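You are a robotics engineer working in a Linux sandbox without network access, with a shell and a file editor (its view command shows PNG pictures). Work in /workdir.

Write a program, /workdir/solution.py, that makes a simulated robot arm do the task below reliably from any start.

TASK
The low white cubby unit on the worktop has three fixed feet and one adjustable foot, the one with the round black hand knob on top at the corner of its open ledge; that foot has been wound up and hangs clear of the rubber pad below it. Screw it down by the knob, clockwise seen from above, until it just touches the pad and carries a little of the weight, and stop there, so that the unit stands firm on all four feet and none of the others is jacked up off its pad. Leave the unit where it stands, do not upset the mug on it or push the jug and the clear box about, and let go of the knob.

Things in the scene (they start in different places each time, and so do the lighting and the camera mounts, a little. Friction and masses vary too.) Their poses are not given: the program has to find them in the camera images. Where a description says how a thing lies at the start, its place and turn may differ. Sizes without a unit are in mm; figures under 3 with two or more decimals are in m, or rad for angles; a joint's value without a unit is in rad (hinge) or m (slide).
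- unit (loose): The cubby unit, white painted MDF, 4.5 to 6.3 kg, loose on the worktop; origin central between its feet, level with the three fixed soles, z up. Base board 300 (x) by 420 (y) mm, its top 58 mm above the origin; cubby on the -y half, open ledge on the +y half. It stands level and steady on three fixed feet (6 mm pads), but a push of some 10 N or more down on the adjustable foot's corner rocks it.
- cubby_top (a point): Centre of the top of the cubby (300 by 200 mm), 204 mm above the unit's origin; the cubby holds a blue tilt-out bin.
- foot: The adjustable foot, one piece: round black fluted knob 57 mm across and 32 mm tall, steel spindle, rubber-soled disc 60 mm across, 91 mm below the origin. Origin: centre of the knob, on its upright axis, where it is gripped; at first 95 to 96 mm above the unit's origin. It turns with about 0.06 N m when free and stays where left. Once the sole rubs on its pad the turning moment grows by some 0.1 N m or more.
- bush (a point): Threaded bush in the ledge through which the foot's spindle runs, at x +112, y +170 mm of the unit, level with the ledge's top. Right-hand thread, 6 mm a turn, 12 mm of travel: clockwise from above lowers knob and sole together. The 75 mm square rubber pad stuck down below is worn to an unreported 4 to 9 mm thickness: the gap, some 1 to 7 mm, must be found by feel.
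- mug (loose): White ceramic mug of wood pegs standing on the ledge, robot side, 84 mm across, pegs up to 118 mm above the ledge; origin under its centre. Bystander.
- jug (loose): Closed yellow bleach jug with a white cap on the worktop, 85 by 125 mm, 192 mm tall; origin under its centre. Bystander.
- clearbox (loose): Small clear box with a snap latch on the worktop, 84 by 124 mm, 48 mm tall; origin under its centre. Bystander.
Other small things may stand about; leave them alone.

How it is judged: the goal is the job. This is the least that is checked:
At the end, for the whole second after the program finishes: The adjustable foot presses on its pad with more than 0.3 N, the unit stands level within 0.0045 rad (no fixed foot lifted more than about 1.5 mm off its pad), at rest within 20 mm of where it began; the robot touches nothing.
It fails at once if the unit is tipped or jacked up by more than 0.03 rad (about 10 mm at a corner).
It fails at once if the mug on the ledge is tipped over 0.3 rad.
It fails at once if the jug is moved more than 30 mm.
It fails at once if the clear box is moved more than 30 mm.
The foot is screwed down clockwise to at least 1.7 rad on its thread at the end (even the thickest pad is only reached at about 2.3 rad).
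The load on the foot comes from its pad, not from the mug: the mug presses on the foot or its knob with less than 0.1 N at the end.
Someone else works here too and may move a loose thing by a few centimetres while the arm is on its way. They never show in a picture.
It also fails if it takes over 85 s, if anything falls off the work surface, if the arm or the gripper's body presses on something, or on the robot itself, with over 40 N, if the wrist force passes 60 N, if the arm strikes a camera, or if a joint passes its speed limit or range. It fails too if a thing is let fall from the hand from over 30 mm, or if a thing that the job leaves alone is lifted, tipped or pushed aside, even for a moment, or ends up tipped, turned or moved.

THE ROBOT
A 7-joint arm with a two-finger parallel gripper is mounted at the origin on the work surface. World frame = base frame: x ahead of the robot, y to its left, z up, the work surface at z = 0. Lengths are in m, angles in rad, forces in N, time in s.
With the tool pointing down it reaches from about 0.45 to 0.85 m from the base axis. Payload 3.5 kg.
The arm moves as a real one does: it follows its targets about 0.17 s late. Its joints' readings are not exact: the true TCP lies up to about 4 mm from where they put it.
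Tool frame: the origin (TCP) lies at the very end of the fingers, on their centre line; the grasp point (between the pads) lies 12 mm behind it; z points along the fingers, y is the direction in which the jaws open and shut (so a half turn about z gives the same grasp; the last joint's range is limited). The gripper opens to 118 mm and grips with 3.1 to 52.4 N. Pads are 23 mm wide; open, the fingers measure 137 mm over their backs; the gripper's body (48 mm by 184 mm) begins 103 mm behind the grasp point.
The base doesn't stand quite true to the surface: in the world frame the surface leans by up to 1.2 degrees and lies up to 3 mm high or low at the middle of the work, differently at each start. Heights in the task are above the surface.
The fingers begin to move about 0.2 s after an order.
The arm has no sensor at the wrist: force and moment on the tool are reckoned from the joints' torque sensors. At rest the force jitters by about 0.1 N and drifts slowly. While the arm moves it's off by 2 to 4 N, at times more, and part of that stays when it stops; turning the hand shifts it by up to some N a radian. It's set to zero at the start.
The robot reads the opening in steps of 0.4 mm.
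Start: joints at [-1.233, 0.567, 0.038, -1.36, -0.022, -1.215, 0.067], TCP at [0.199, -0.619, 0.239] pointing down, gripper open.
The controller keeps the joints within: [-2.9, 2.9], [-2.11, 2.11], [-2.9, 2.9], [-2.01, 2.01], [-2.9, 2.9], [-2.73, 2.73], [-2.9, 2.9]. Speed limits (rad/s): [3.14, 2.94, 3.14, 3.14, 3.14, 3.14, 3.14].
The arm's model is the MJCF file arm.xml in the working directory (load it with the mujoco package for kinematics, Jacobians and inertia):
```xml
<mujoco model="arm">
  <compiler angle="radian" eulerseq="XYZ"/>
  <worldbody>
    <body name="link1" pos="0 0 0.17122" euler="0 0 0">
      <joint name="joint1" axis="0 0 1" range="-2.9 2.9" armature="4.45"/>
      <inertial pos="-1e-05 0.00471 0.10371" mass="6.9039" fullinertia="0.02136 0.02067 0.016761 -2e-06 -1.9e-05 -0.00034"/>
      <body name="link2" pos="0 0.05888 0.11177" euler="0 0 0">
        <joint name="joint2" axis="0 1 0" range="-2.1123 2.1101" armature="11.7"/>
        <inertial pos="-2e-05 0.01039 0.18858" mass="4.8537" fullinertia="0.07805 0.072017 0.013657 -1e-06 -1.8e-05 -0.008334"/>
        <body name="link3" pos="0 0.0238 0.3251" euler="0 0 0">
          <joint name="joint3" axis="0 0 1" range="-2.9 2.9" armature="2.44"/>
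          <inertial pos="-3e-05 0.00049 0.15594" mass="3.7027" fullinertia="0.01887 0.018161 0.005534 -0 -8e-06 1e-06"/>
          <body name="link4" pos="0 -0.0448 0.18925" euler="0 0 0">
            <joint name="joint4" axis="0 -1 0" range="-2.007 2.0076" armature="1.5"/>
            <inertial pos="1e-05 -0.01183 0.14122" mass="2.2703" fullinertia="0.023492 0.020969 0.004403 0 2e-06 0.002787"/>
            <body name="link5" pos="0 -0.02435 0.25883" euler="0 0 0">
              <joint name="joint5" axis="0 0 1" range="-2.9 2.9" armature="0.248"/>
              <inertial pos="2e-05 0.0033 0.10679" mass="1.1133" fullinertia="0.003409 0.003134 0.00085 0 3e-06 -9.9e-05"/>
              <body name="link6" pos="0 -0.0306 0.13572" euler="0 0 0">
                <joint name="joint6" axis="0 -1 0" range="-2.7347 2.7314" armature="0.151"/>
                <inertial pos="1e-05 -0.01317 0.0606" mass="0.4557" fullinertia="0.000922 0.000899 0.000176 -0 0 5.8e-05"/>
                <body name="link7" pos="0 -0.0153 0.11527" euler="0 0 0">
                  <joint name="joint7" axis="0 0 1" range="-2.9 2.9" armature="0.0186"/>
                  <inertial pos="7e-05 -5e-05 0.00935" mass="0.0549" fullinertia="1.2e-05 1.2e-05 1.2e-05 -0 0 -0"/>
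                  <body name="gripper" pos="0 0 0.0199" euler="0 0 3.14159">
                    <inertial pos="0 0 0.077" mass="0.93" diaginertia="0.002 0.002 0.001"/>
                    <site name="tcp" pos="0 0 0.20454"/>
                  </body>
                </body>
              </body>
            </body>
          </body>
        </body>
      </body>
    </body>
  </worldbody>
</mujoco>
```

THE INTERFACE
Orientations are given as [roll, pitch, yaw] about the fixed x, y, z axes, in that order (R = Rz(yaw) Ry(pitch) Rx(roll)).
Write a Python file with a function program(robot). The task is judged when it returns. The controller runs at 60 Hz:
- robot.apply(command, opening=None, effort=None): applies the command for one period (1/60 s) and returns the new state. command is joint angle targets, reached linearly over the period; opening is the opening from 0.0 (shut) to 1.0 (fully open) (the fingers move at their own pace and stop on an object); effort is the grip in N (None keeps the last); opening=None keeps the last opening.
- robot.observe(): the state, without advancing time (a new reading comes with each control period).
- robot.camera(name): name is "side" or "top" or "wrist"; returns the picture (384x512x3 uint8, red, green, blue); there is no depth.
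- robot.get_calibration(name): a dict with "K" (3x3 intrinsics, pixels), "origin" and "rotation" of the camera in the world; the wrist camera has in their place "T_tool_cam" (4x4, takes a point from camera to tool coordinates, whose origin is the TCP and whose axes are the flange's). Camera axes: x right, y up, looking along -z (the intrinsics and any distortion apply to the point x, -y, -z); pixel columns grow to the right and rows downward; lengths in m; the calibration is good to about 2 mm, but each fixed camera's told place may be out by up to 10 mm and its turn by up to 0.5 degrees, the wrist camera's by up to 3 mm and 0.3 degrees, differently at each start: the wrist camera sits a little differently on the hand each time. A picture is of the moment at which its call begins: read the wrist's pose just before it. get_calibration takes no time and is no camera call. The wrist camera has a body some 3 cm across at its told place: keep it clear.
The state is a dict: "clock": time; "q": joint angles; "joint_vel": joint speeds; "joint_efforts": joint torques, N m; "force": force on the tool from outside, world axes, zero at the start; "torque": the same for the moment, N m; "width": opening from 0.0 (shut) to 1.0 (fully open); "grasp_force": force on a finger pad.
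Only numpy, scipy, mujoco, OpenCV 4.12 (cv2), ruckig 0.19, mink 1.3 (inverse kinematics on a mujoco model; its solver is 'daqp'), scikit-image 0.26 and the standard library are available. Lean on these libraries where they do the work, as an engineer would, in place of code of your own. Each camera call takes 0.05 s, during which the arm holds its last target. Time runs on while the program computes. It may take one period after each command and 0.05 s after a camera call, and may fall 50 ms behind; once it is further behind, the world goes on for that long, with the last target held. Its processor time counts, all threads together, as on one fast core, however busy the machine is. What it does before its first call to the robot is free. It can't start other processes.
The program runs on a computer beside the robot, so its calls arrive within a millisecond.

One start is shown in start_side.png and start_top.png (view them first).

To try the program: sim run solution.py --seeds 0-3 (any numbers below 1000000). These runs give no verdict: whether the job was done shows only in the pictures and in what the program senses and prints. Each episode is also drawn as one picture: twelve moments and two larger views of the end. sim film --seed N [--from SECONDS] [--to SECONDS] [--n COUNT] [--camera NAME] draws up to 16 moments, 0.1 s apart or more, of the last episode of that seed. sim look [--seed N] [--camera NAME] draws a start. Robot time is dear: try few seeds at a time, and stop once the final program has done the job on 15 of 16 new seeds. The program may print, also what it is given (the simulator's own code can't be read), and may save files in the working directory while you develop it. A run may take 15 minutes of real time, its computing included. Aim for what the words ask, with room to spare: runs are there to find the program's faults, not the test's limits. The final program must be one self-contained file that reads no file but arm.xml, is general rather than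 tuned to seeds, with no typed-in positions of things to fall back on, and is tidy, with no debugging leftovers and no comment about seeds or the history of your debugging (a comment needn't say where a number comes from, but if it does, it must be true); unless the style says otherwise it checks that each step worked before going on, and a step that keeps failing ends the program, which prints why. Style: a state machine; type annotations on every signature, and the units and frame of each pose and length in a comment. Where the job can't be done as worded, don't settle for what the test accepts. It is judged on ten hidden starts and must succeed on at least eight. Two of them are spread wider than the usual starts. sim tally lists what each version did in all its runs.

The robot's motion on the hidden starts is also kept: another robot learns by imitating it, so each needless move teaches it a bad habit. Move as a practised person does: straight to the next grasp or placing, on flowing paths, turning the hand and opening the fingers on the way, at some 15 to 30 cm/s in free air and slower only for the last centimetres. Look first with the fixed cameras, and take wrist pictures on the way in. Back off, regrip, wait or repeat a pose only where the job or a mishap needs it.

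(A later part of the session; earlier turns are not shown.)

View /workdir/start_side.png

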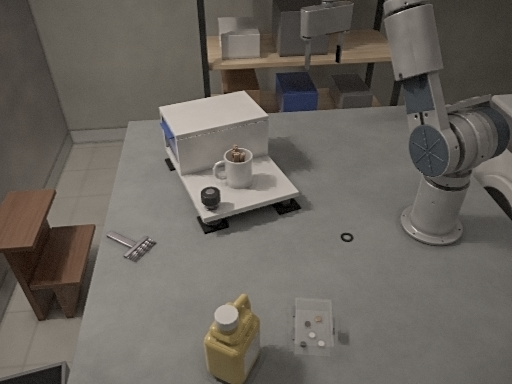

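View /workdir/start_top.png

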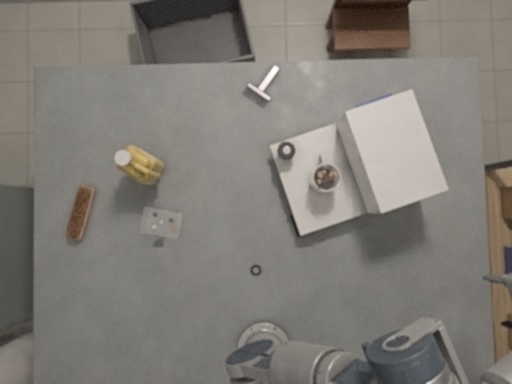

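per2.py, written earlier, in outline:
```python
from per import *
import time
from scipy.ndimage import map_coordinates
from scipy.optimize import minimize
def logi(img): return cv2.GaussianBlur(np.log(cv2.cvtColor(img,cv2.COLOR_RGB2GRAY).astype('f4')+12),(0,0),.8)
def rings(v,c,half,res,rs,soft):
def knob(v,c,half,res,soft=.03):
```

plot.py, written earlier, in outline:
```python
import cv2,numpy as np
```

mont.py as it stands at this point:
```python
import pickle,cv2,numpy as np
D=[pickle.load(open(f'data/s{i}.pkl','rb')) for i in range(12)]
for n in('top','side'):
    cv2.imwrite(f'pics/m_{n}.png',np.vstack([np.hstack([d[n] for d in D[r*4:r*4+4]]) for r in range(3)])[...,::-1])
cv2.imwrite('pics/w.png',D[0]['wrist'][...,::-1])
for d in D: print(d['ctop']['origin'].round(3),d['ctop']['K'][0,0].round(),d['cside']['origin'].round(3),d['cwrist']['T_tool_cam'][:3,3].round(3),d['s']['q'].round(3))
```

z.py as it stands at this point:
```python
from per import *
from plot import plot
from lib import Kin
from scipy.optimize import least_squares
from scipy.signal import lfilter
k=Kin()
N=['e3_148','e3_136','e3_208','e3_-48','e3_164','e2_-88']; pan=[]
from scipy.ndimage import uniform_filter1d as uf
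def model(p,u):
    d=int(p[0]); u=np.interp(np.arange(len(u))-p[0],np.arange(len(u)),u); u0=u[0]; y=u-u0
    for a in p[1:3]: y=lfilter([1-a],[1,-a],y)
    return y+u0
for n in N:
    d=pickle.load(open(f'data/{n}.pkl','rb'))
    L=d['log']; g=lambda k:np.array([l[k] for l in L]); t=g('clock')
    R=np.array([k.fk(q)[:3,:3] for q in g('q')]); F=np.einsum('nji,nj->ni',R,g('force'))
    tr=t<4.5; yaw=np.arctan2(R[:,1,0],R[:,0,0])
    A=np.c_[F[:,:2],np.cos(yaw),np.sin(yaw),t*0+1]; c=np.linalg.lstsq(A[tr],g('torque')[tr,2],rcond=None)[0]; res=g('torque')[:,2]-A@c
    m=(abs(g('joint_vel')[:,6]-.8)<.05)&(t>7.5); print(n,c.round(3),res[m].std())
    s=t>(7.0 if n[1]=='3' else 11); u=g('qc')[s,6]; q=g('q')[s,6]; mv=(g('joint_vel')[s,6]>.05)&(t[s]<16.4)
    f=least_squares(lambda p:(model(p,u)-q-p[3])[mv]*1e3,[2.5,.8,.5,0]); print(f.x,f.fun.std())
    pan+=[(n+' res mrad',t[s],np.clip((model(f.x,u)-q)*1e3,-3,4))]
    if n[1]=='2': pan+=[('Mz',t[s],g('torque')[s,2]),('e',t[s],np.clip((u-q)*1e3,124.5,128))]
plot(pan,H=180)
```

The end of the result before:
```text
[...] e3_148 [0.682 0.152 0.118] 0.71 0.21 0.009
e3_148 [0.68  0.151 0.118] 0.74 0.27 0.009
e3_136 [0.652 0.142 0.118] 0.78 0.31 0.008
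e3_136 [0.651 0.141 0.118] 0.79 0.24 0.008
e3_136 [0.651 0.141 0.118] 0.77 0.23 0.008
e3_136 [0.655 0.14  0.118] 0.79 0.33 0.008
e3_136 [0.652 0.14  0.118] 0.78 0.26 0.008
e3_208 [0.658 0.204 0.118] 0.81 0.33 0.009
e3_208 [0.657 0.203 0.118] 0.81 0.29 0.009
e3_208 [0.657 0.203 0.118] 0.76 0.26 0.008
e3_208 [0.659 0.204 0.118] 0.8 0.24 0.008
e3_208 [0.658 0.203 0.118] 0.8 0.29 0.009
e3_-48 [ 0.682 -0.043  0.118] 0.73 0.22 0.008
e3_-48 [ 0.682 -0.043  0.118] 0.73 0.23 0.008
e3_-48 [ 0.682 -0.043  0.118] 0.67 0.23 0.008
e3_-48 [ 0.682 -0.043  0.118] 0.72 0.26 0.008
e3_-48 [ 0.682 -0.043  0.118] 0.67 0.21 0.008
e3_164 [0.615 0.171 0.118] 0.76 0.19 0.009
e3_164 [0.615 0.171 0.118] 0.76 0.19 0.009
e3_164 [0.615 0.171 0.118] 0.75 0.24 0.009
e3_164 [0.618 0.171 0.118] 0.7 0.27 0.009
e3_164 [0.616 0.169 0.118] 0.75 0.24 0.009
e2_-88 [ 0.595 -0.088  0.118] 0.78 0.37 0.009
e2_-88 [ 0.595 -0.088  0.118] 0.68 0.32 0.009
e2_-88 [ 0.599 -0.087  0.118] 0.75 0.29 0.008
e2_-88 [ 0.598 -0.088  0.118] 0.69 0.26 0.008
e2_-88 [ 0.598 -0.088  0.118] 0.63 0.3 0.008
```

```bash
cd /workdir; cat > per3.py <<'E'
from per2 import *
from scipy.optimize import least_squares
def samp(g,uv): return map_coordinates(g,[uv[...,1],uv[...,0]],order=1,mode='nearest')
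def gray(img): return cv2.GaussianBlur(cv2.cvtColor(img,cv2.COLOR_RGB2GRAY).astype('f4'),(0,0),.7)
def edge_r(v,g,c,ang,r0,span,sg):
    r=r0+np.arange(-span,span,.0001); u=np.c_[np.cos(ang),np.sin(ang),0*ang]
    p=samp(g,v.proj(c+u[:,None]*r[None,:,None])); from scipy.ndimage import gaussian_filter1d
    d=sg*gaussian_filter1d(p,5,axis=1,order=1,mode='nearest'); return r[d.argmax(1)],d.max(1)
def fine(v,k):
    g=gray(v.img); ang=np.linspace(0,2*np.pi,72,endpoint=False)
    for _ in range(2):
        r,w=edge_r(v,g,k,ang,.012,.003,-1); A=np.c_[np.cos(ang),np.sin(ang),1+0*ang]
        f=least_squares(lambda x:A@x-r*1e3,[0,0,12],loss='cauchy',f_scale=.2); k=k+np.r_[f.x[:2]*1e-3,0]
    far=np.arctan2(*(k-v.o)[1::-1])+np.radians(np.linspace(-105,105,70))
    ro,w=edge_r(v,g,k,far,.028,.003,1); from scipy.stats import trim_mean
    return k,f.x[2],trim_mean(ro,.2)*1e3,ro
def padpts(hw,z0,z1,op=.059):
    P=[];Nn=[]; s=np.linspace(.08,.92,16)[:,None]
    for y in(-op,op):
        c=np.array([[hw,y,z0],[-hw,y,z0],[-hw,y,z1],[hw,y,z1]])
        for i in (0,1,3):
            a,b=c[i],c[(i+1)%4]; P.append(a+s*(b-a)); Nn.append(np.tile(b-a,(16,1)))
    return np.vstack(P),np.vstack(Nn)
def padfit(img,K,C,geo,x0=None):
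    v=View(img,K,C[:3,:3],C[:3,3]); g=logi(img); P,T=padpts(*geo); uv=v.proj(P); t=v.proj(P+T*.01)-uv; n=t[:,::-1]*[1,-1]/np.linalg.norm(t,axis=1)[:,None]
    cen=np.repeat(uv.reshape(2,-1,2).mean(1),len(P)//2,0); n*=np.sign(((uv-cen)*n).sum(1))[:,None]
    def sc(off):
        uv=v.proj(P-off[...,None,:]*1e-3); return np.tanh((samp(g,uv+n)-samp(g,uv-n))/.5).mean(-1)
    if x0 is None:
        G=np.stack(np.meshgrid(*[np.arange(-5,5.1,1)]*2,[-3,0,3]),-1).reshape(-1,3); x0=G[sc(G).argmax()]
    f=minimize(lambda x:-sc(x),x0,method='Nelder-Mead',options=dict(xatol=.02,initial_simplex=x0+np.vstack([np.zeros(3),np.eye(3)*.5]))); return f.x,-f.fun
if __name__=='__main__':
    D=[pickle.load(open(f'data/s{i}.pkl','rb')) for i in range(12)]; K=D[0]['cwrist']['K']; C=D[0]['cwrist']['T_tool_cam']
    for hw in (.0095,.010,.0105,.011,.0115):
      for z0 in (0,-.001,-.002,-.003):
        r=[padfit(d['wrist'],K,C,(hw,z0,-.055)) for d in D]; print(hw,z0,np.mean([a[1] for a in r]).round(3),np.mean([a[0] for a in r],0).round(2),np.std([a[0] for a in r],0).round(2))
    for n in ['e3_148','e3_136','e3_208','e3_-48','e3_164','e2_-88']:
        d=pickle.load(open(f'data/{n}.pkl','rb'))
        for p in d['pics'][1:6]:
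            v=wv(d,p); k,a,b=knob(v,np.r_[p['T'][:2,3],.1175],.1,.001); k,rc,ro,_=fine(v,k); print(n,(k*1e3).round(2),round(rc,2),round(ro,2),p['T'][2,3].round(3))
E
python per3.py
```

```text
0.0095 0 0.597 [-1.43  0.38  3.03] [1.22 1.18 1.47]
0.0095 -0.001 0.595 [-1.53  0.28  2.12] [1.21 1.04 1.6 ]
0.0095 -0.002 0.599 [-1.42  0.36  1.2 ] [1.21 1.17 1.52]
0.0095 -0.003 0.596 [-1.52  0.31  0.12] [1.2  1.07 1.51]
0.01 0 0.668 [-1.62  0.38  3.34] [1.09 1.13 1.44]
0.01 -0.001 0.668 [-1.67  0.38  2.06] [1.08 1.13 1.29]
0.01 -0.002 0.67 [-1.67  0.37  1.03] [1.1  1.12 1.31]
0.01 -0.003 0.671 [-1.66  0.37  0.17] [1.08 1.14 1.37]
0.0105 0 0.712 [-1.61  0.32  3.35] [1.09 1.1  1.31]
0.0105 -0.001 0.712 [-1.62  0.32  2.3 ] [1.1  1.09 1.35]
0.0105 -0.002 0.713 [-1.63  0.32  1.29] [1.1  1.09 1.23]
0.0105 -0.003 0.714 [-1.61  0.31  0.36] [1.09 1.09 1.21]
0.011 0 0.724 [-1.51  0.28  3.43] [1.11 1.07 1.3 ]
0.011 -0.001 0.724 [-1.51  0.29  2.41] [1.11 1.07 1.29]
0.011 -0.002 0.724 [-1.49  0.29  1.46] [1.1  1.07 1.32]
0.011 -0.003 0.724 [-1.5   0.28  0.49] [1.1  1.07 1.25]
0.0115 0 0.7 [-1.37  0.29  3.47] [1.15 1.06 1.28]
0.0115 -0.001 0.7 [-1.38  0.29  2.48] [1.13 1.05 1.27]
0.0115 -0.002 0.699 [-1.36  0.29  1.53] [1.14 1.06 1.24]
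0.0115 -0.003 0.698 [-1.35  0.28  0.51] [1.16 1.06 1.23]
e3_148 [680.74 151.44 117.5 ] 11.92 26.61 0.282
e3_148 [680.7  151.46 117.5 ] 11.96 26.49 0.201
e3_148 [680.67 151.51 117.5 ] 11.93 26.18 0.14
e3_148 [680.76 152.23 117.5 ] 11.97 26.15 0.14
e3_148 [681.04 151.61 117.5 ] 11.92 26.22 0.14
e3_136 [651.95 141.25 117.5 ] 12.09 26.88 0.282
e3_136 [652.18 141.02 117.5 ] 12.08 26.59 0.201
e3_136 [652.59 140.86 117.5 ] 12.07 26.29 0.14
e3_136 [654.37 140.35 117.5 ] 12.1 26.36 0.14
e3_136 [652.43 140.06 117.5 ] 12.22 26.49 0.14
e3_208 [658.36 203.7  117.5 ] 12.03 26.88 0.282
e3_208 [658.24 203.52 117.5 ] 12.13 26.7 0.201
e3_208 [658.36 203.26 117.5 ] 12.23 26.51 0.14
e3_208 [658.   204.29 117.5 ] 12.05 26.48 0.14
e3_208 [658.63 203.42 117.5 ] 12.17 26.39 0.14
e3_-48 [683.48 -43.33 117.5 ] 11.63 26.48 0.282
e3_-48 [683.34 -43.04 117.5 ] 11.68 26.23 0.201
e3_-48 [683.3 -43.  117.5] 11.69 25.87 0.14
e3_-48 [681.25 -41.79 117.5 ] 11.79 26.01 0.14
e3_-48 [683.34 -42.11 117.5 ] 11.64 25.9 0.14
e3_164 [615.44 170.98 117.5 ] 12.17 27.0 0.282
e3_164 [615.65 170.81 117.5 ] 12.27 26.96 0.201
e3_164 [616.11 170.59 117.5 ] 12.3 26.79 0.14
e3_164 [616.96 171.09 117.5 ] 12.27 26.48 0.14
e3_164 [616.46 170.42 117.5 ] 12.23 26.7 0.14
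e2_-88 [594.29 -87.8  117.5 ] 12.09 26.4 0.28
e2_-88 [594.56 -87.24 117.5 ] 11.95 25.93 0.136
e2_-88 [599.82 -88.06 117.5 ] 11.94 26.11 0.135
e2_-88 [599.71 -88.16 117.5 ] 11.94 25.89 0.098
e2_-88 [599.73 -88.19 117.5 ] 11.98 25.94 0.098
```

```bash
cd /workdir; cat > z.py <<'E'
from per3 import *
for n in ['e3_148','e3_136','e3_208','e3_-48','e3_164','e2_-88']:
    d=pickle.load(open(f'data/{n}.pkl','rb')); K=d['cal']['K'];C=d['cal']['T_tool_cam']
    off,s=padfit(d['pics'][0]['img'],K,C,(.011,-.003,-.055))
    ia,ib=(3,4) if n[1]=='3' else (3,2)
    o2=[padfit(d['pics'][i]['img'],K,C,(.011,-.003,-.055,d['pics'][i]['s']['width']*.059))[0].round(2) for i in (1,ia,ib)]
    print(n,off.round(2),round(s,2),*o2)
    for mode in range(3):
        ks=[]
        for i in (ia,ib):
            p=d['pics'][i]; v=wv(d,p,off*1e-3*(mode>0)); k,a,b=knob(v,np.r_[p['T'][:2,3],.1175],.1,.001); k,rc,ro,_=fine(v,k)
            if mode==2: k=v.o+(k-v.o)*12/rc
            ks.append(k)
        R=d['pics'][ia]['T'][:3,:3]; print('    ',mode,(R.T@(ks[0]-ks[1])/2*1e3).round(2),[round(k[2]*1e3,1) for k in ks])
E
python z.py
```

```text
e3_148 [-2.42  0.22 -1.86] 0.69 [-2.62  0.28 -1.01] [-2.64  0.33 -1.14] [-3.37  0.12 -0.39]
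     0 [ 0.01 -0.37 -0.  ] [np.float64(117.5), np.float64(117.5)]
     1 [-3.16 -0.28  0.  ] [np.float64(117.5), np.float64(117.5)]
     2 [-2.77 -0.21  0.28] [np.float64(118.2), np.float64(118.8)]
e3_136 [-3.95 -0.43 -0.71] 0.79 [-4.66 -0.34 -0.72] [-4.48 -0.3  -1.01] [-5.59 -0.83  2.11]
     0 [ 0.91  0.15 -0.  ] [np.float64(117.5), np.float64(117.5)]
     1 [-3.31 -0.33  0.  ] [np.float64(117.5), np.float64(117.5)]
     2 [-2.42 -0.18  0.21] [np.float64(119.5), np.float64(120.0)]
e3_208 [-3.51  0.05  3.01] 0.83 [-4.85 -0.11  5.38] [-4.85 -0.08  5.47] [-4.86 -0.1   4.6 ]
     0 [-0.19 -0.51  0.  ] [np.float64(117.5), np.float64(117.5)]
     1 [-2.49 -0.25  0.  ] [np.float64(117.5), np.float64(117.5)]
     2 [-2.81 -0.3  -1.51] [np.float64(118.2), np.float64(115.2)]
e3_-48 [-0.24  0.21 -1.84] 0.7 [-1.11  0.14 -0.28] [-1.22  0.13 -0.02] [-0.55  0.3  -0.67]
     0 [-1.18 -0.17  0.  ] [np.float64(117.5), np.float64(117.5)]
     1 [-2.17 -0.08  0.  ] [np.float64(117.5), np.float64(117.5)]
     2 [-3.29 -0.28  0.82] [np.float64(113.9), np.float64(115.5)]
e3_164 [-4.05  0.02 -0.4 ] 0.57 [-6.64 -1.15  5.35] [-6.34 -0.93  4.19] [-5.28 -0.06  0.68]
     0 [ 0.41 -0.27 -0.  ] [np.float64(117.5), np.float64(117.5)]
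     1 [-3.8  -0.29  0.  ] [np.float64(117.5), np.float64(117.5)]
     2 [-1.74  0.07 -0.23] [np.float64(122.9), np.float64(122.5)]
e2_-88 [ 0.15 -0.71 -0.49] 0.81 [-1.29 -0.97  1.09] [-1.56 -1.53  4.23] [-1.33 -1.01  1.1 ]
     0 [-2.54  0.8  -0.  ] [np.float64(117.5), np.float64(117.5)]
     1 [-2.61  0.05 -0.  ] [np.float64(117.5), np.float64(117.5)]
     2 [-2.78  0.02  0.18] [np.float64(116.9), np.float64(117.3)]
```

```bash
cd /workdir; cat > z.py <<'E'
from per3 import *
rows=[]
for n in ['e3_208','e3_-48','e3_164']:
    d=pickle.load(open(f'data/{n}.pkl','rb')); K=d['cal']['K'];C=d['cal']['T_tool_cam']; r=[]
    for i in (0,1):
        p=d['pics'][i]; geo=(.011,-.003,-.055,p['s']['width']*.059); off,s=padfit(p['img'],K,C,geo); v=View(p['img'],K,C[:3,:3],C[:3,3]+off*1e-3); uv=v.proj(padpts(*geo)[0])
        for h in (uv[:48],uv[48:]):
            u0=int(h[:,0].mean()-40); im=cv2.resize(p['img'][215:335,u0:u0+80],None,fx=5,fy=5,interpolation=cv2.INTER_CUBIC); im=np.clip(im*1.8,0,255).astype('u1')
            for q in h: cv2.circle(im,tuple(((q-[u0,215]+.5)*5).astype(int)),1,(255,0,0),-1)
            r.append(im)
    rows.append(np.hstack(r))
cv2.imwrite('pics/z.png',np.vstack(rows)[...,::-1])
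E
python z.py
```

View /workdir/pics/z.png

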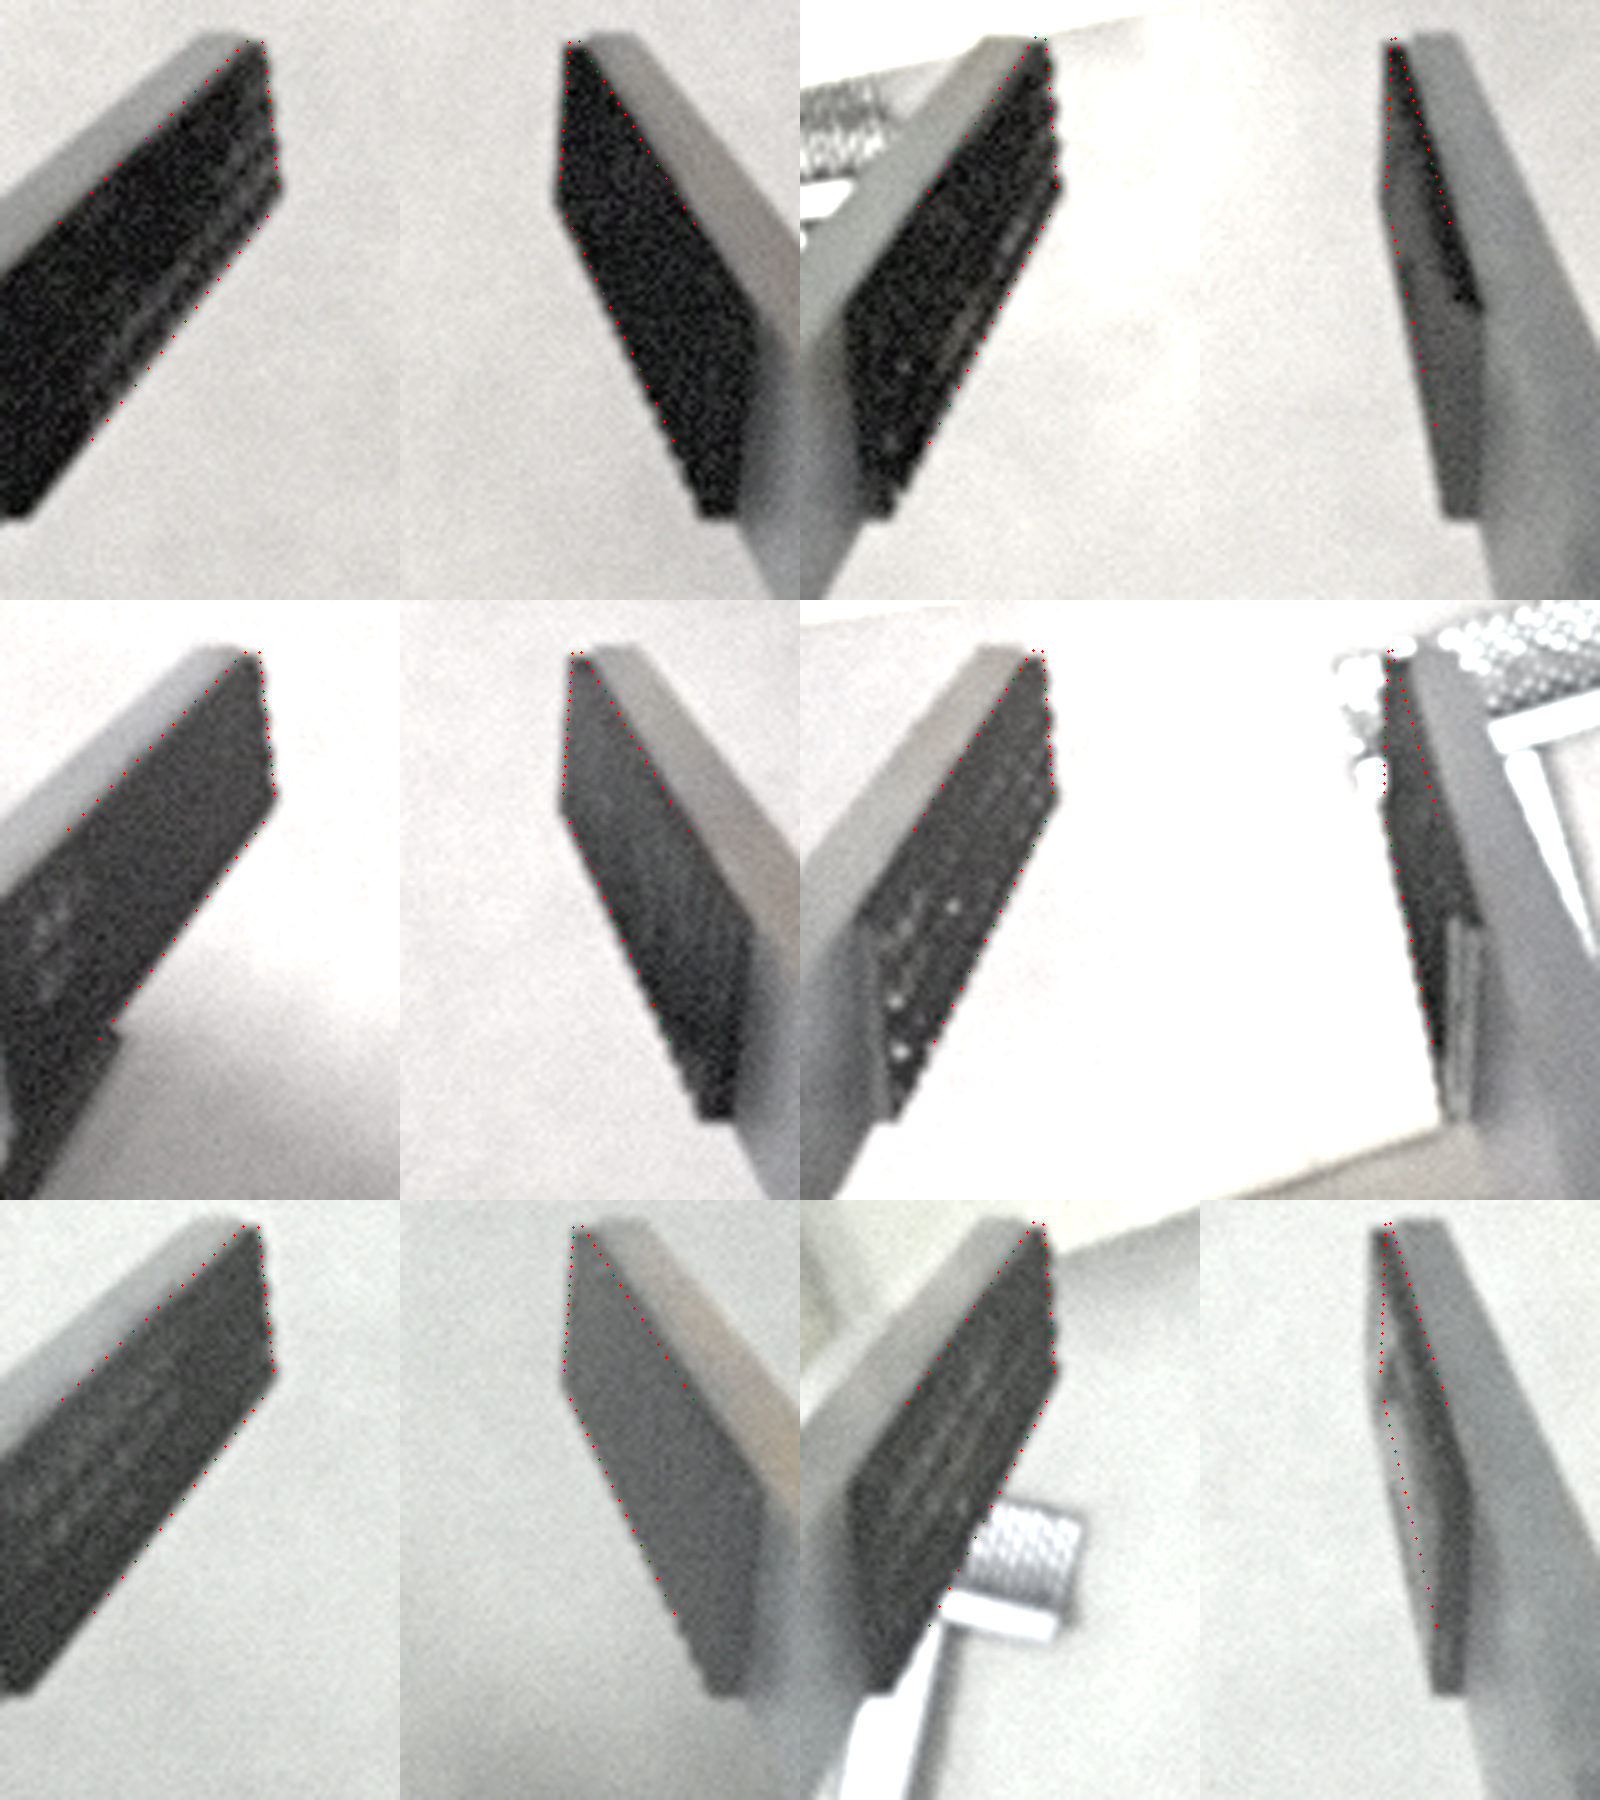

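```bash
cd /workdir; cat > per4.py <<'E'
from per3 import *
import per3
def padpts(hw,z0,z1,t,op=.059):
    P=[];Nn=[]
    for sg in(-1,1):
        c=np.array([[hw,op+t,z0],[hw,op,z0],[-hw,op,z0],[-hw,op,z1],[-hw,op+t,z1],[hw,op+t,z1]])*[1,sg,1]
        for i,n in enumerate((6,12,16,6,6,16)):
            s=np.linspace(.2,.8,n)[:,None]; a,b=c[i],c[(i+1)%6]; P.append(a+s*(b-a)); Nn.append(np.tile(b-a,(n,1)))
    return np.vstack(P),np.vstack(Nn)
per3.padpts=padpts
if __name__=='__main__':
    D=[pickle.load(open(f'data/s{i}.pkl','rb')) for i in range(12)]; K=D[0]['cwrist']['K']; C=D[0]['cwrist']['T_tool_cam']
    g0=np.array([10,0,-58,3.]); X=[padfit(d['wrist'],K,C,g0*1e-3)[0] for d in D]
    def f(x):
        r=[padfit(d['wrist'],K,C,np.r_[x[0],-1,x[1:]]*1e-3,x0) for d,x0 in zip(D,X)]; return -np.mean([a[1] for a in r])
    o=minimize(f,[10,-59,3],method='Nelder-Mead',options=dict(xatol=.05,fatol=1e-3,initial_simplex=np.array([10,-59,3])+np.vstack([np.zeros(3),np.diag([.5,2,.7])]))); print(o.x,o.fun)
    geo=np.r_[o.x[0],-1,o.x[1:]]*1e-3
    r=[padfit(d['wrist'],K,C,geo) for d in D]; print(np.array([np.r_[a] for a in r]).round(2),np.mean([a[0] for a in r],0))
    for n in ['e3_148','e3_136','e3_208','e3_-48','e3_164','e2_-88']:
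        d=pickle.load(open(f'data/{n}.pkl','rb'))
        off,s=padfit(d['pics'][0]['img'],K,C,geo)
        ia,ib=(3,4) if n[1]=='3' else (3,2)
        o2=[padfit(d['pics'][i]['img'],K,C,(*geo,d['pics'][i]['s']['width']*.059))[0].round(2) for i in (1,ia,ib)]
        print(n,off.round(2),round(s,2),*o2)
        for mode in (1,2):
            ks=[]
            for i in (ia,ib):
                p=d['pics'][i]; v=wv(d,p,off*1e-3*(mode>0)); k,a,b=knob(v,np.r_[p['T'][:2,3],.1175],.1,.001); k,rc,ro,_=fine(v,k)
                if mode==2: k=v.o+(k-v.o)*12/rc
                ks.append(k)
            R=d['pics'][ia]['T'][:3,:3]; print('    ',mode,(R.T@(ks[0]-ks[1])/2*1e3).round(2),[round(k[2]*1e3,1) for k in ks])
E
python per4.py
```

```text
[  9.72985671 -61.08058142   2.26961436] -0.7355721344550451
[[ 0.72 -0.47  3.09  0.69]
 [ 0.23  2.41  2.53  0.67]
 [ 1.44 -0.1   1.51  0.77]
 [-0.94  0.31  3.3   0.7 ]
 [-1.31  0.31 -0.24  0.68]
 [-2.8  -0.37  0.5   0.79]
 [-0.81 -0.57  4.29  0.82]
 [-0.53  1.04  2.26  0.68]
 [-0.29  1.39  2.44  0.81]
 [-0.84 -0.92  2.57  0.67]
 [ 0.56  2.28  0.83  0.71]
 [ 1.39 -0.56  0.7   0.82]] [-0.26544768  0.39558202  1.9805838 ]
e3_148 [-1.33  0.32 -0.23] 0.69 [-1.38  0.28 -0.14] [-1.4   0.28 -0.11] [-1.79  0.23  0.43]
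     1 [-1.42 -0.06  0.  ] [np.float64(117.5), np.float64(117.5)]
     2 [-1.7  -0.11  0.19] [np.float64(116.6), np.float64(117.0)]
e3_136 [-2.82 -0.37  0.45] 0.79 [-3.33 -0.35  1.14] [-3.29 -0.4   1.09] [-3.37 -0.44  1.23]
     1 [-1.72 -0.19  0.  ] [np.float64(117.5), np.float64(117.5)]
     2 [-1.32 -0.12  0.3 ] [np.float64(118.2), np.float64(118.8)]
e3_208 [-2.39  0.3   3.98] 0.86 [-2.7   0.33  4.39] [-2.63  0.3   4.69] [-2.82  0.25  4.74]
     1 [-0.97  0.06  0.  ] [np.float64(117.5), np.float64(117.5)]
     2 [-1.63 -0.05 -1.58] [np.float64(117.4), np.float64(114.3)]
e3_-48 [ 0.95  0.32 -0.28] 0.7 [0.52 0.22 0.9 ] [0.44 0.2  1.02] [0.62 0.18 0.6 ]
     1 [-0.35  0.13  0.  ] [np.float64(117.5), np.float64(117.5)]
     2 [-2.12 -0.17  0.85] [np.float64(112.3), np.float64(114.0)]
e3_164 [-3.07 -0.01  1.82] 0.58 [-3.58 -0.05  2.52] [-3.55 -0.03  2.38] [-3.71 -0.04  2.37]
     1 [-1.93 -0.16  0.  ] [np.float64(117.5), np.float64(117.5)]
     2 [-0.76  0.04 -0.27] [np.float64(120.7), np.float64(120.2)]
e2_-88 [ 1.42 -0.56  0.82] 0.82 [ 0.96 -0.6   1.56] [ 1.21 -0.67  1.26] [ 0.94 -0.59  1.54]
     1 [-0.78  0.29 -0.  ] [np.float64(117.5), np.float64(117.5)]
     2 [-1.52  0.18  0.19] [np.float64(115.6), np.float64(115.9)]
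```

```bash
cd /workdir; cat > per5.py <<'E'
from per4 import *
def mug(v,k,z=.159):
    c=np.r_[k[:2],z]; res=.0015; half=.21
    a,b=rings(v,c,half,res,[(.0375,1),(.042,-1)],.03)
    im=v.rect(c,half,res).astype('f4'); wood=((im[...,0]>1.3*im[...,2]+5)&(im[...,0]>1.12*im[...,1])).astype('f4')
    w=cv2.blur(wood,(41,41)); m=(a+.5*b)*(w>.06)
    _,s,_,l=cv2.minMaxLoc(m); return c+np.r_[(np.array(l)-(m.shape[0]-1)/2)*res,0],s,w[l[1],l[0]]
def hline(az,R=.028,zc=-.046,r0=.040):
    t=np.linspace(-1.2,1.2,25); rad=r0+R*np.cos(t); z=zc+R*np.sin(t)
    return np.stack([np.cos(az)[:,None]*rad,np.sin(az)[:,None]*rad,0*az[:,None]+z],-1)
if __name__=='__main__':
    out=[]
    for n in ['e3_148','e3_136','e3_208','e3_-48','e3_164','e2_-88']:
        d=pickle.load(open(f'data/{n}.pkl','rb')); K=d['cal']['K'];C=d['cal']['T_tool_cam']
        off=padfit(d['pics'][0]['img'],K,C,(.0097,-.001,-.061,.0023))[0]*1e-3+[.0014,0,0]; row=[]
        for i in ((1,2,5) if n[1]=='3' else (3,4,6)):
            p=d['pics'][i]; v=wv(d,p,off); k=knob(v,np.r_[p['T'][:2,3],.1175],.1,.001)[0]; m,s,w=mug(v,k); print(n,i,(m-k).round(3),round(s,2),round(w,2))
            im=cv2.resize(p['img'],None,fx=2,fy=2,interpolation=cv2.INTER_CUBIC); a=np.linspace(0,6.28,40)
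            for q in v.proj(m+.042*np.c_[np.cos(a),np.sin(a),0*a]): cv2.circle(im,tuple((q*2+.5).astype(int)),1,(255,0,0),-1)
            az={'e3_148':.62,'e3_136':-.15,'e3_208':.3,'e3_-48':.65,'e3_164':-.7,'e2_-88':-.4}[n]
            for q in v.proj(m+hline(np.array([az]))[0]): cv2.circle(im,tuple((q*2+.5).astype(int)),1,(0,0,255),-1)
            row.append(im[:600,:640] if i!=5 else im[:600,300:940])
        out.append(np.hstack(row))
    cv2.imwrite('pics/z.png',np.vstack(out[:3])[...,::-1])
E
python per5.py
```

View /workdir/pics/z.png

```text
e3_148 1 [-0.089 -0.099  0.042] 0.97 0.4
e3_148 2 [-0.09  -0.099  0.042] 0.95 0.42
e3_148 5 [-0.089 -0.099  0.042] 0.39 0.14
e3_136 1 [-0.108 -0.042  0.042] 0.9 0.26
e3_136 2 [-0.108 -0.042  0.042] 0.77 0.28
e3_136 5 [-0.108 -0.042  0.042] 0.52 0.23
e3_208 1 [-0.043 -0.098  0.042] 1.05 0.31
e3_208 2 [-0.043 -0.098  0.042] 0.94 0.33
e3_208 5 [-0.043 -0.096  0.042] 0.57 0.35
e3_-48 1 [-0.12  -0.051  0.042] 0.92 0.21
e3_-48 2 [-0.12  -0.051  0.042] 0.86 0.27
e3_-48 5 [-0.12  -0.051  0.042] 0.36 0.12
e3_164 1 [-0.093 -0.087  0.042] 1.0 0.13
e3_164 2 [-0.095 -0.088  0.042] 1.0 0.2
e3_164 5 [-0.093 -0.088  0.042] 0.44 0.13
e2_-88 3 [-0.092 -0.038  0.042] 0.63 0.51
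e2_-88 4 [-0.093 -0.039  0.042] 0.28 0.37
e2_-88 6 [-0.092 -0.039  0.042] 0.33 0.32
```

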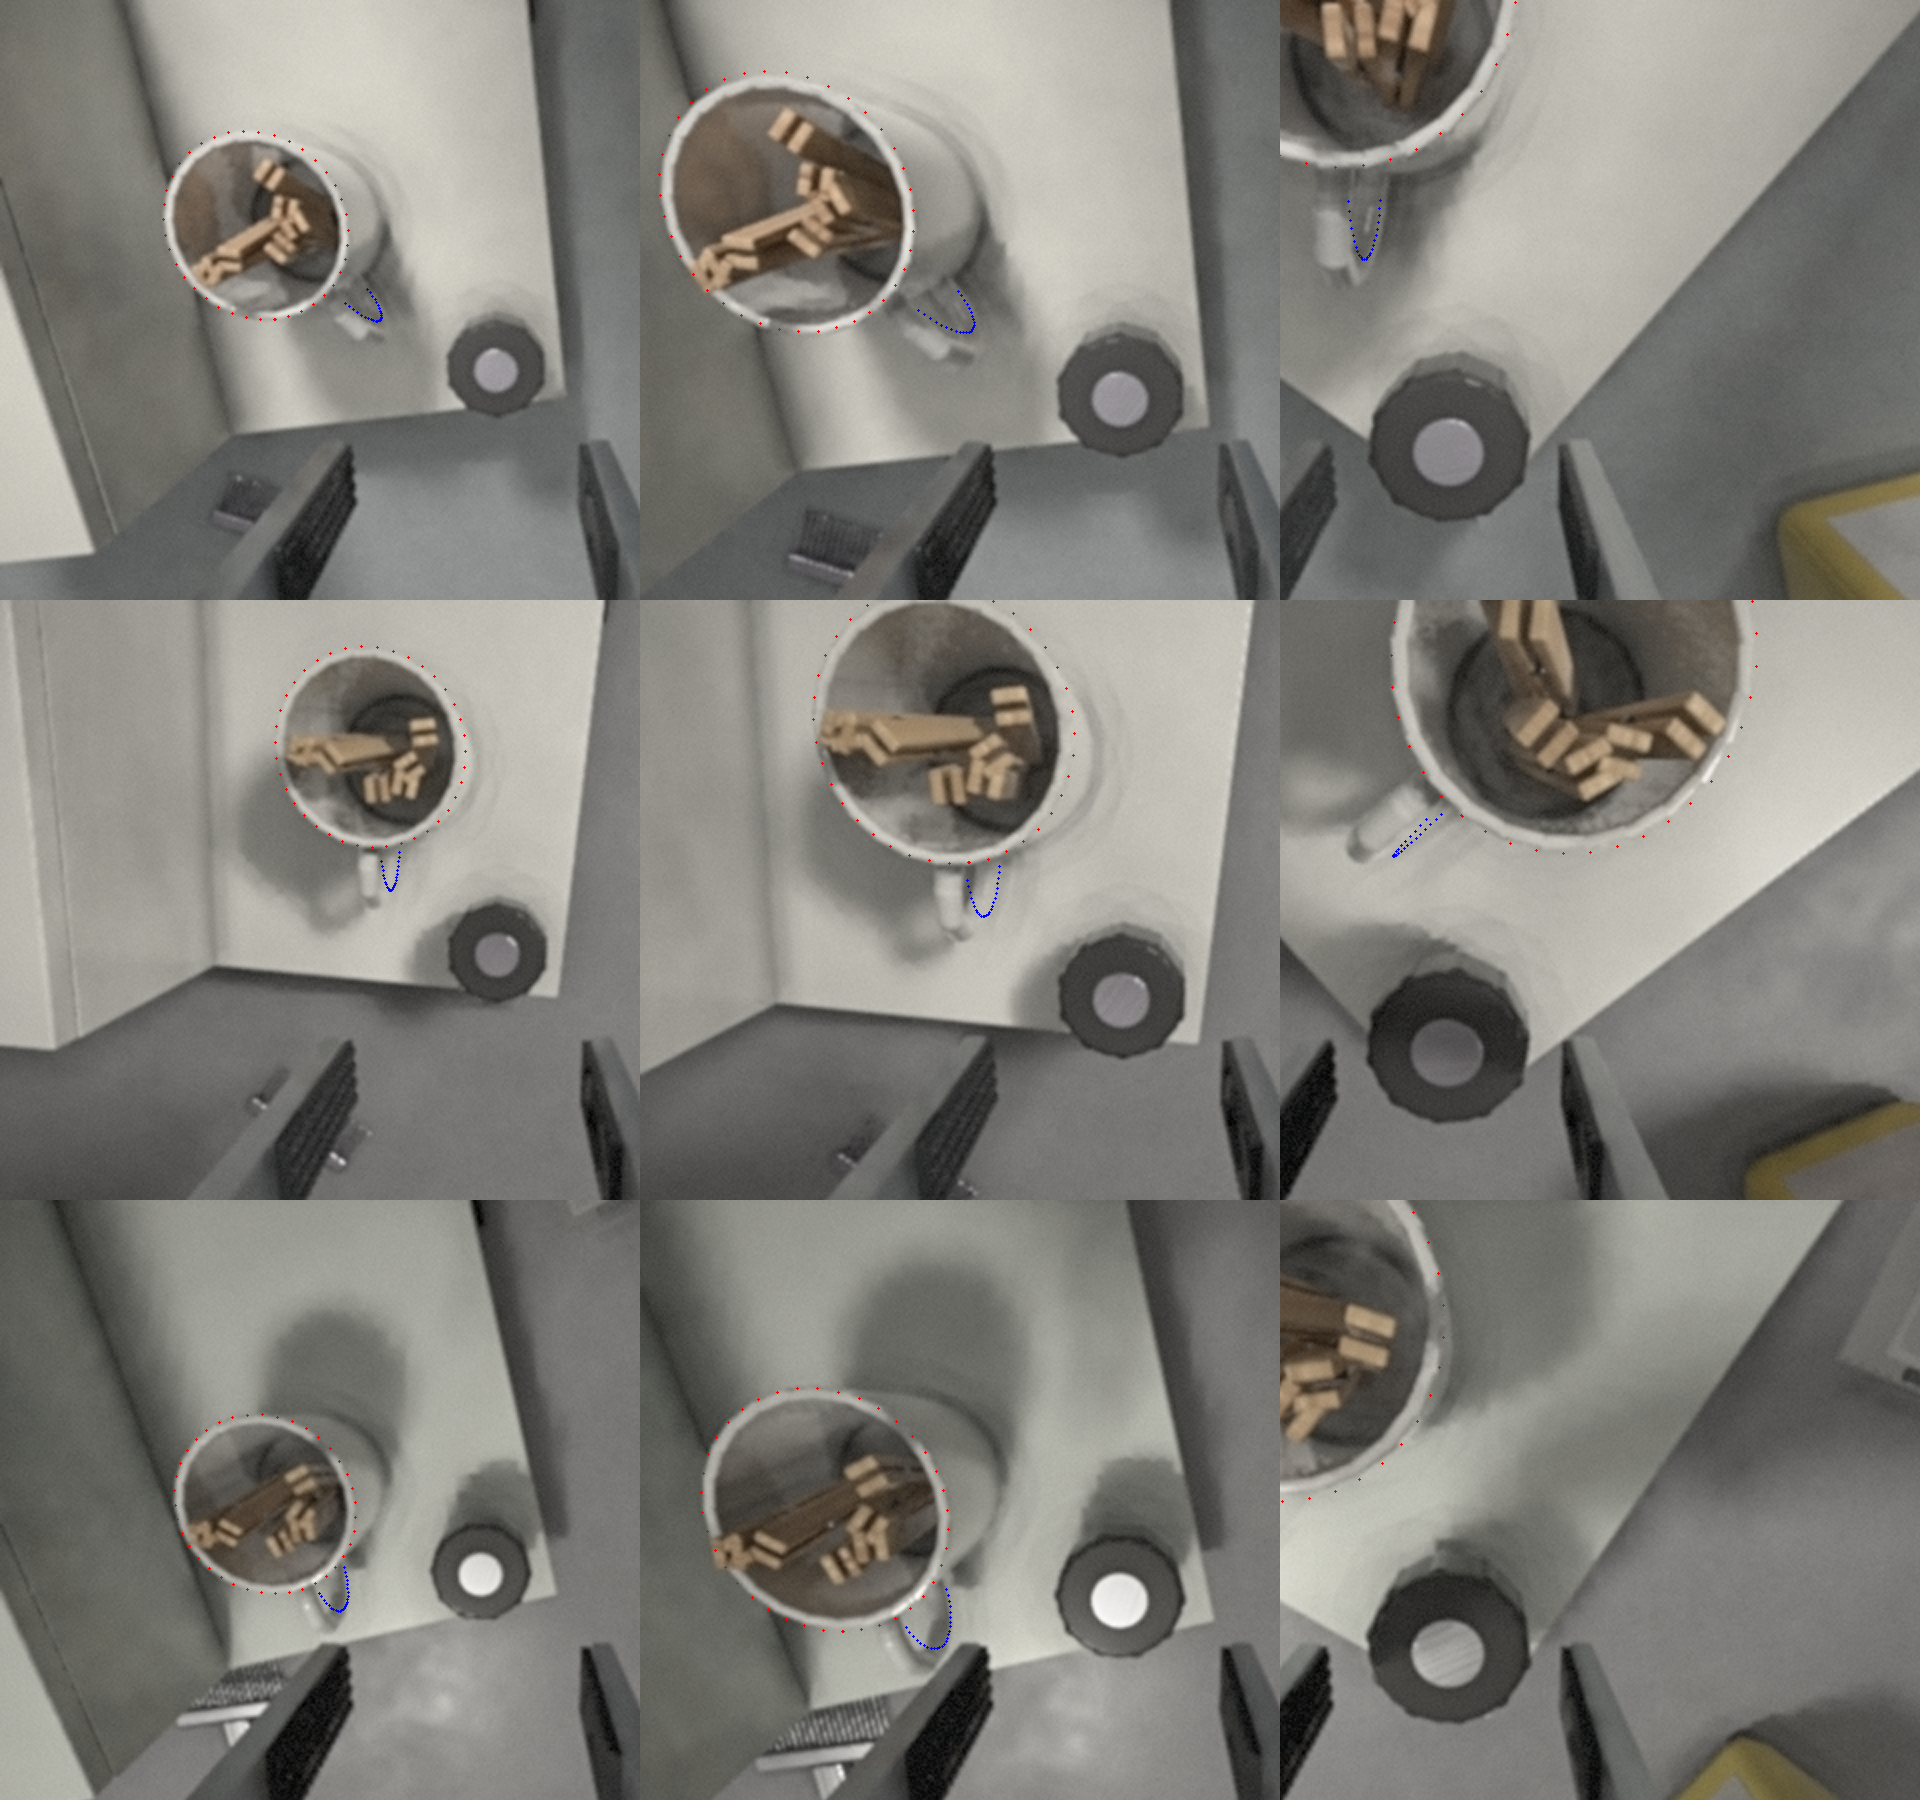

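```bash
cd /workdir; cat > z.py <<'E'
from per5 import *
from plot import plot
AZ=np.radians(np.arange(-180,180,3.))
def hscore(v,m,a=.033,b=.031,zc=-.046,tube=.005):
    t=np.linspace(0,1.35,16); P=m+np.stack([np.cos(AZ)[:,None]*(.04+a*np.cos(t)),np.sin(AZ)[:,None]*(.04+a*np.cos(t)),0*AZ[:,None]+zc+b*np.sin(t)],-1)
    uv=v.proj(P); T=np.gradient(P,axis=1); ray=P-v.o; n=np.cross(T,ray); n/=np.linalg.norm(n,axis=-1,keepdims=True)
    g=logi(v.img); S=lambda d:samp(g,v.proj(P+n*d))
    e=[np.abs(S(s*(tube+.001))-S(s*(tube-.001))) for s in(-1,1)]
    e=np.tanh(np.sqrt(e[0]*e[1])/.08)
    top=v.o+ray*((m[2]-v.o[2])/ray[...,2:]); vis=np.linalg.norm(top-m,axis=-1)>.047
    return (e*vis).mean(1),uv
pan=[];out=[]
for n in ['e3_148','e3_136','e3_208','e3_-48','e3_164','e1_-88']:
    d=pickle.load(open(f'data/{n}.pkl','rb')); K=d['cal']['K'];C=d['cal']['T_tool_cam']
    off=padfit(d['pics'][0]['img'],K,C,(.0097,-.001,-.061,.0023))[0]*1e-3+[.0014,0,0]; S=[]
    for i in (1,2):
        p=d['pics'][i]; v=wv(d,p,off); k=knob(v,np.r_[p['T'][:2,3],.1175],.1,.001)[0]; m,s,w=mug(v,k)
        s,uv=hscore(v,m); S.append(s); im=cv2.resize(p['img'],None,fx=2,fy=2,interpolation=cv2.INTER_CUBIC)
        for q in uv[s.argmax()]: cv2.circle(im,tuple((q*2+.5).astype(int)),1,(0,0,255),-1)
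        out.append(im[100:500,80:560])
    pan.append((n,AZ,np.array(S).T))
cv2.imwrite('pics/z.png',np.vstack([np.hstack(out[i:i+4]) for i in(0,4,8)])[...,::-1]); plot(pan,H=130)
E
python z.py
```

View /workdir/pics/z.png

View /workdir/pics/p.png

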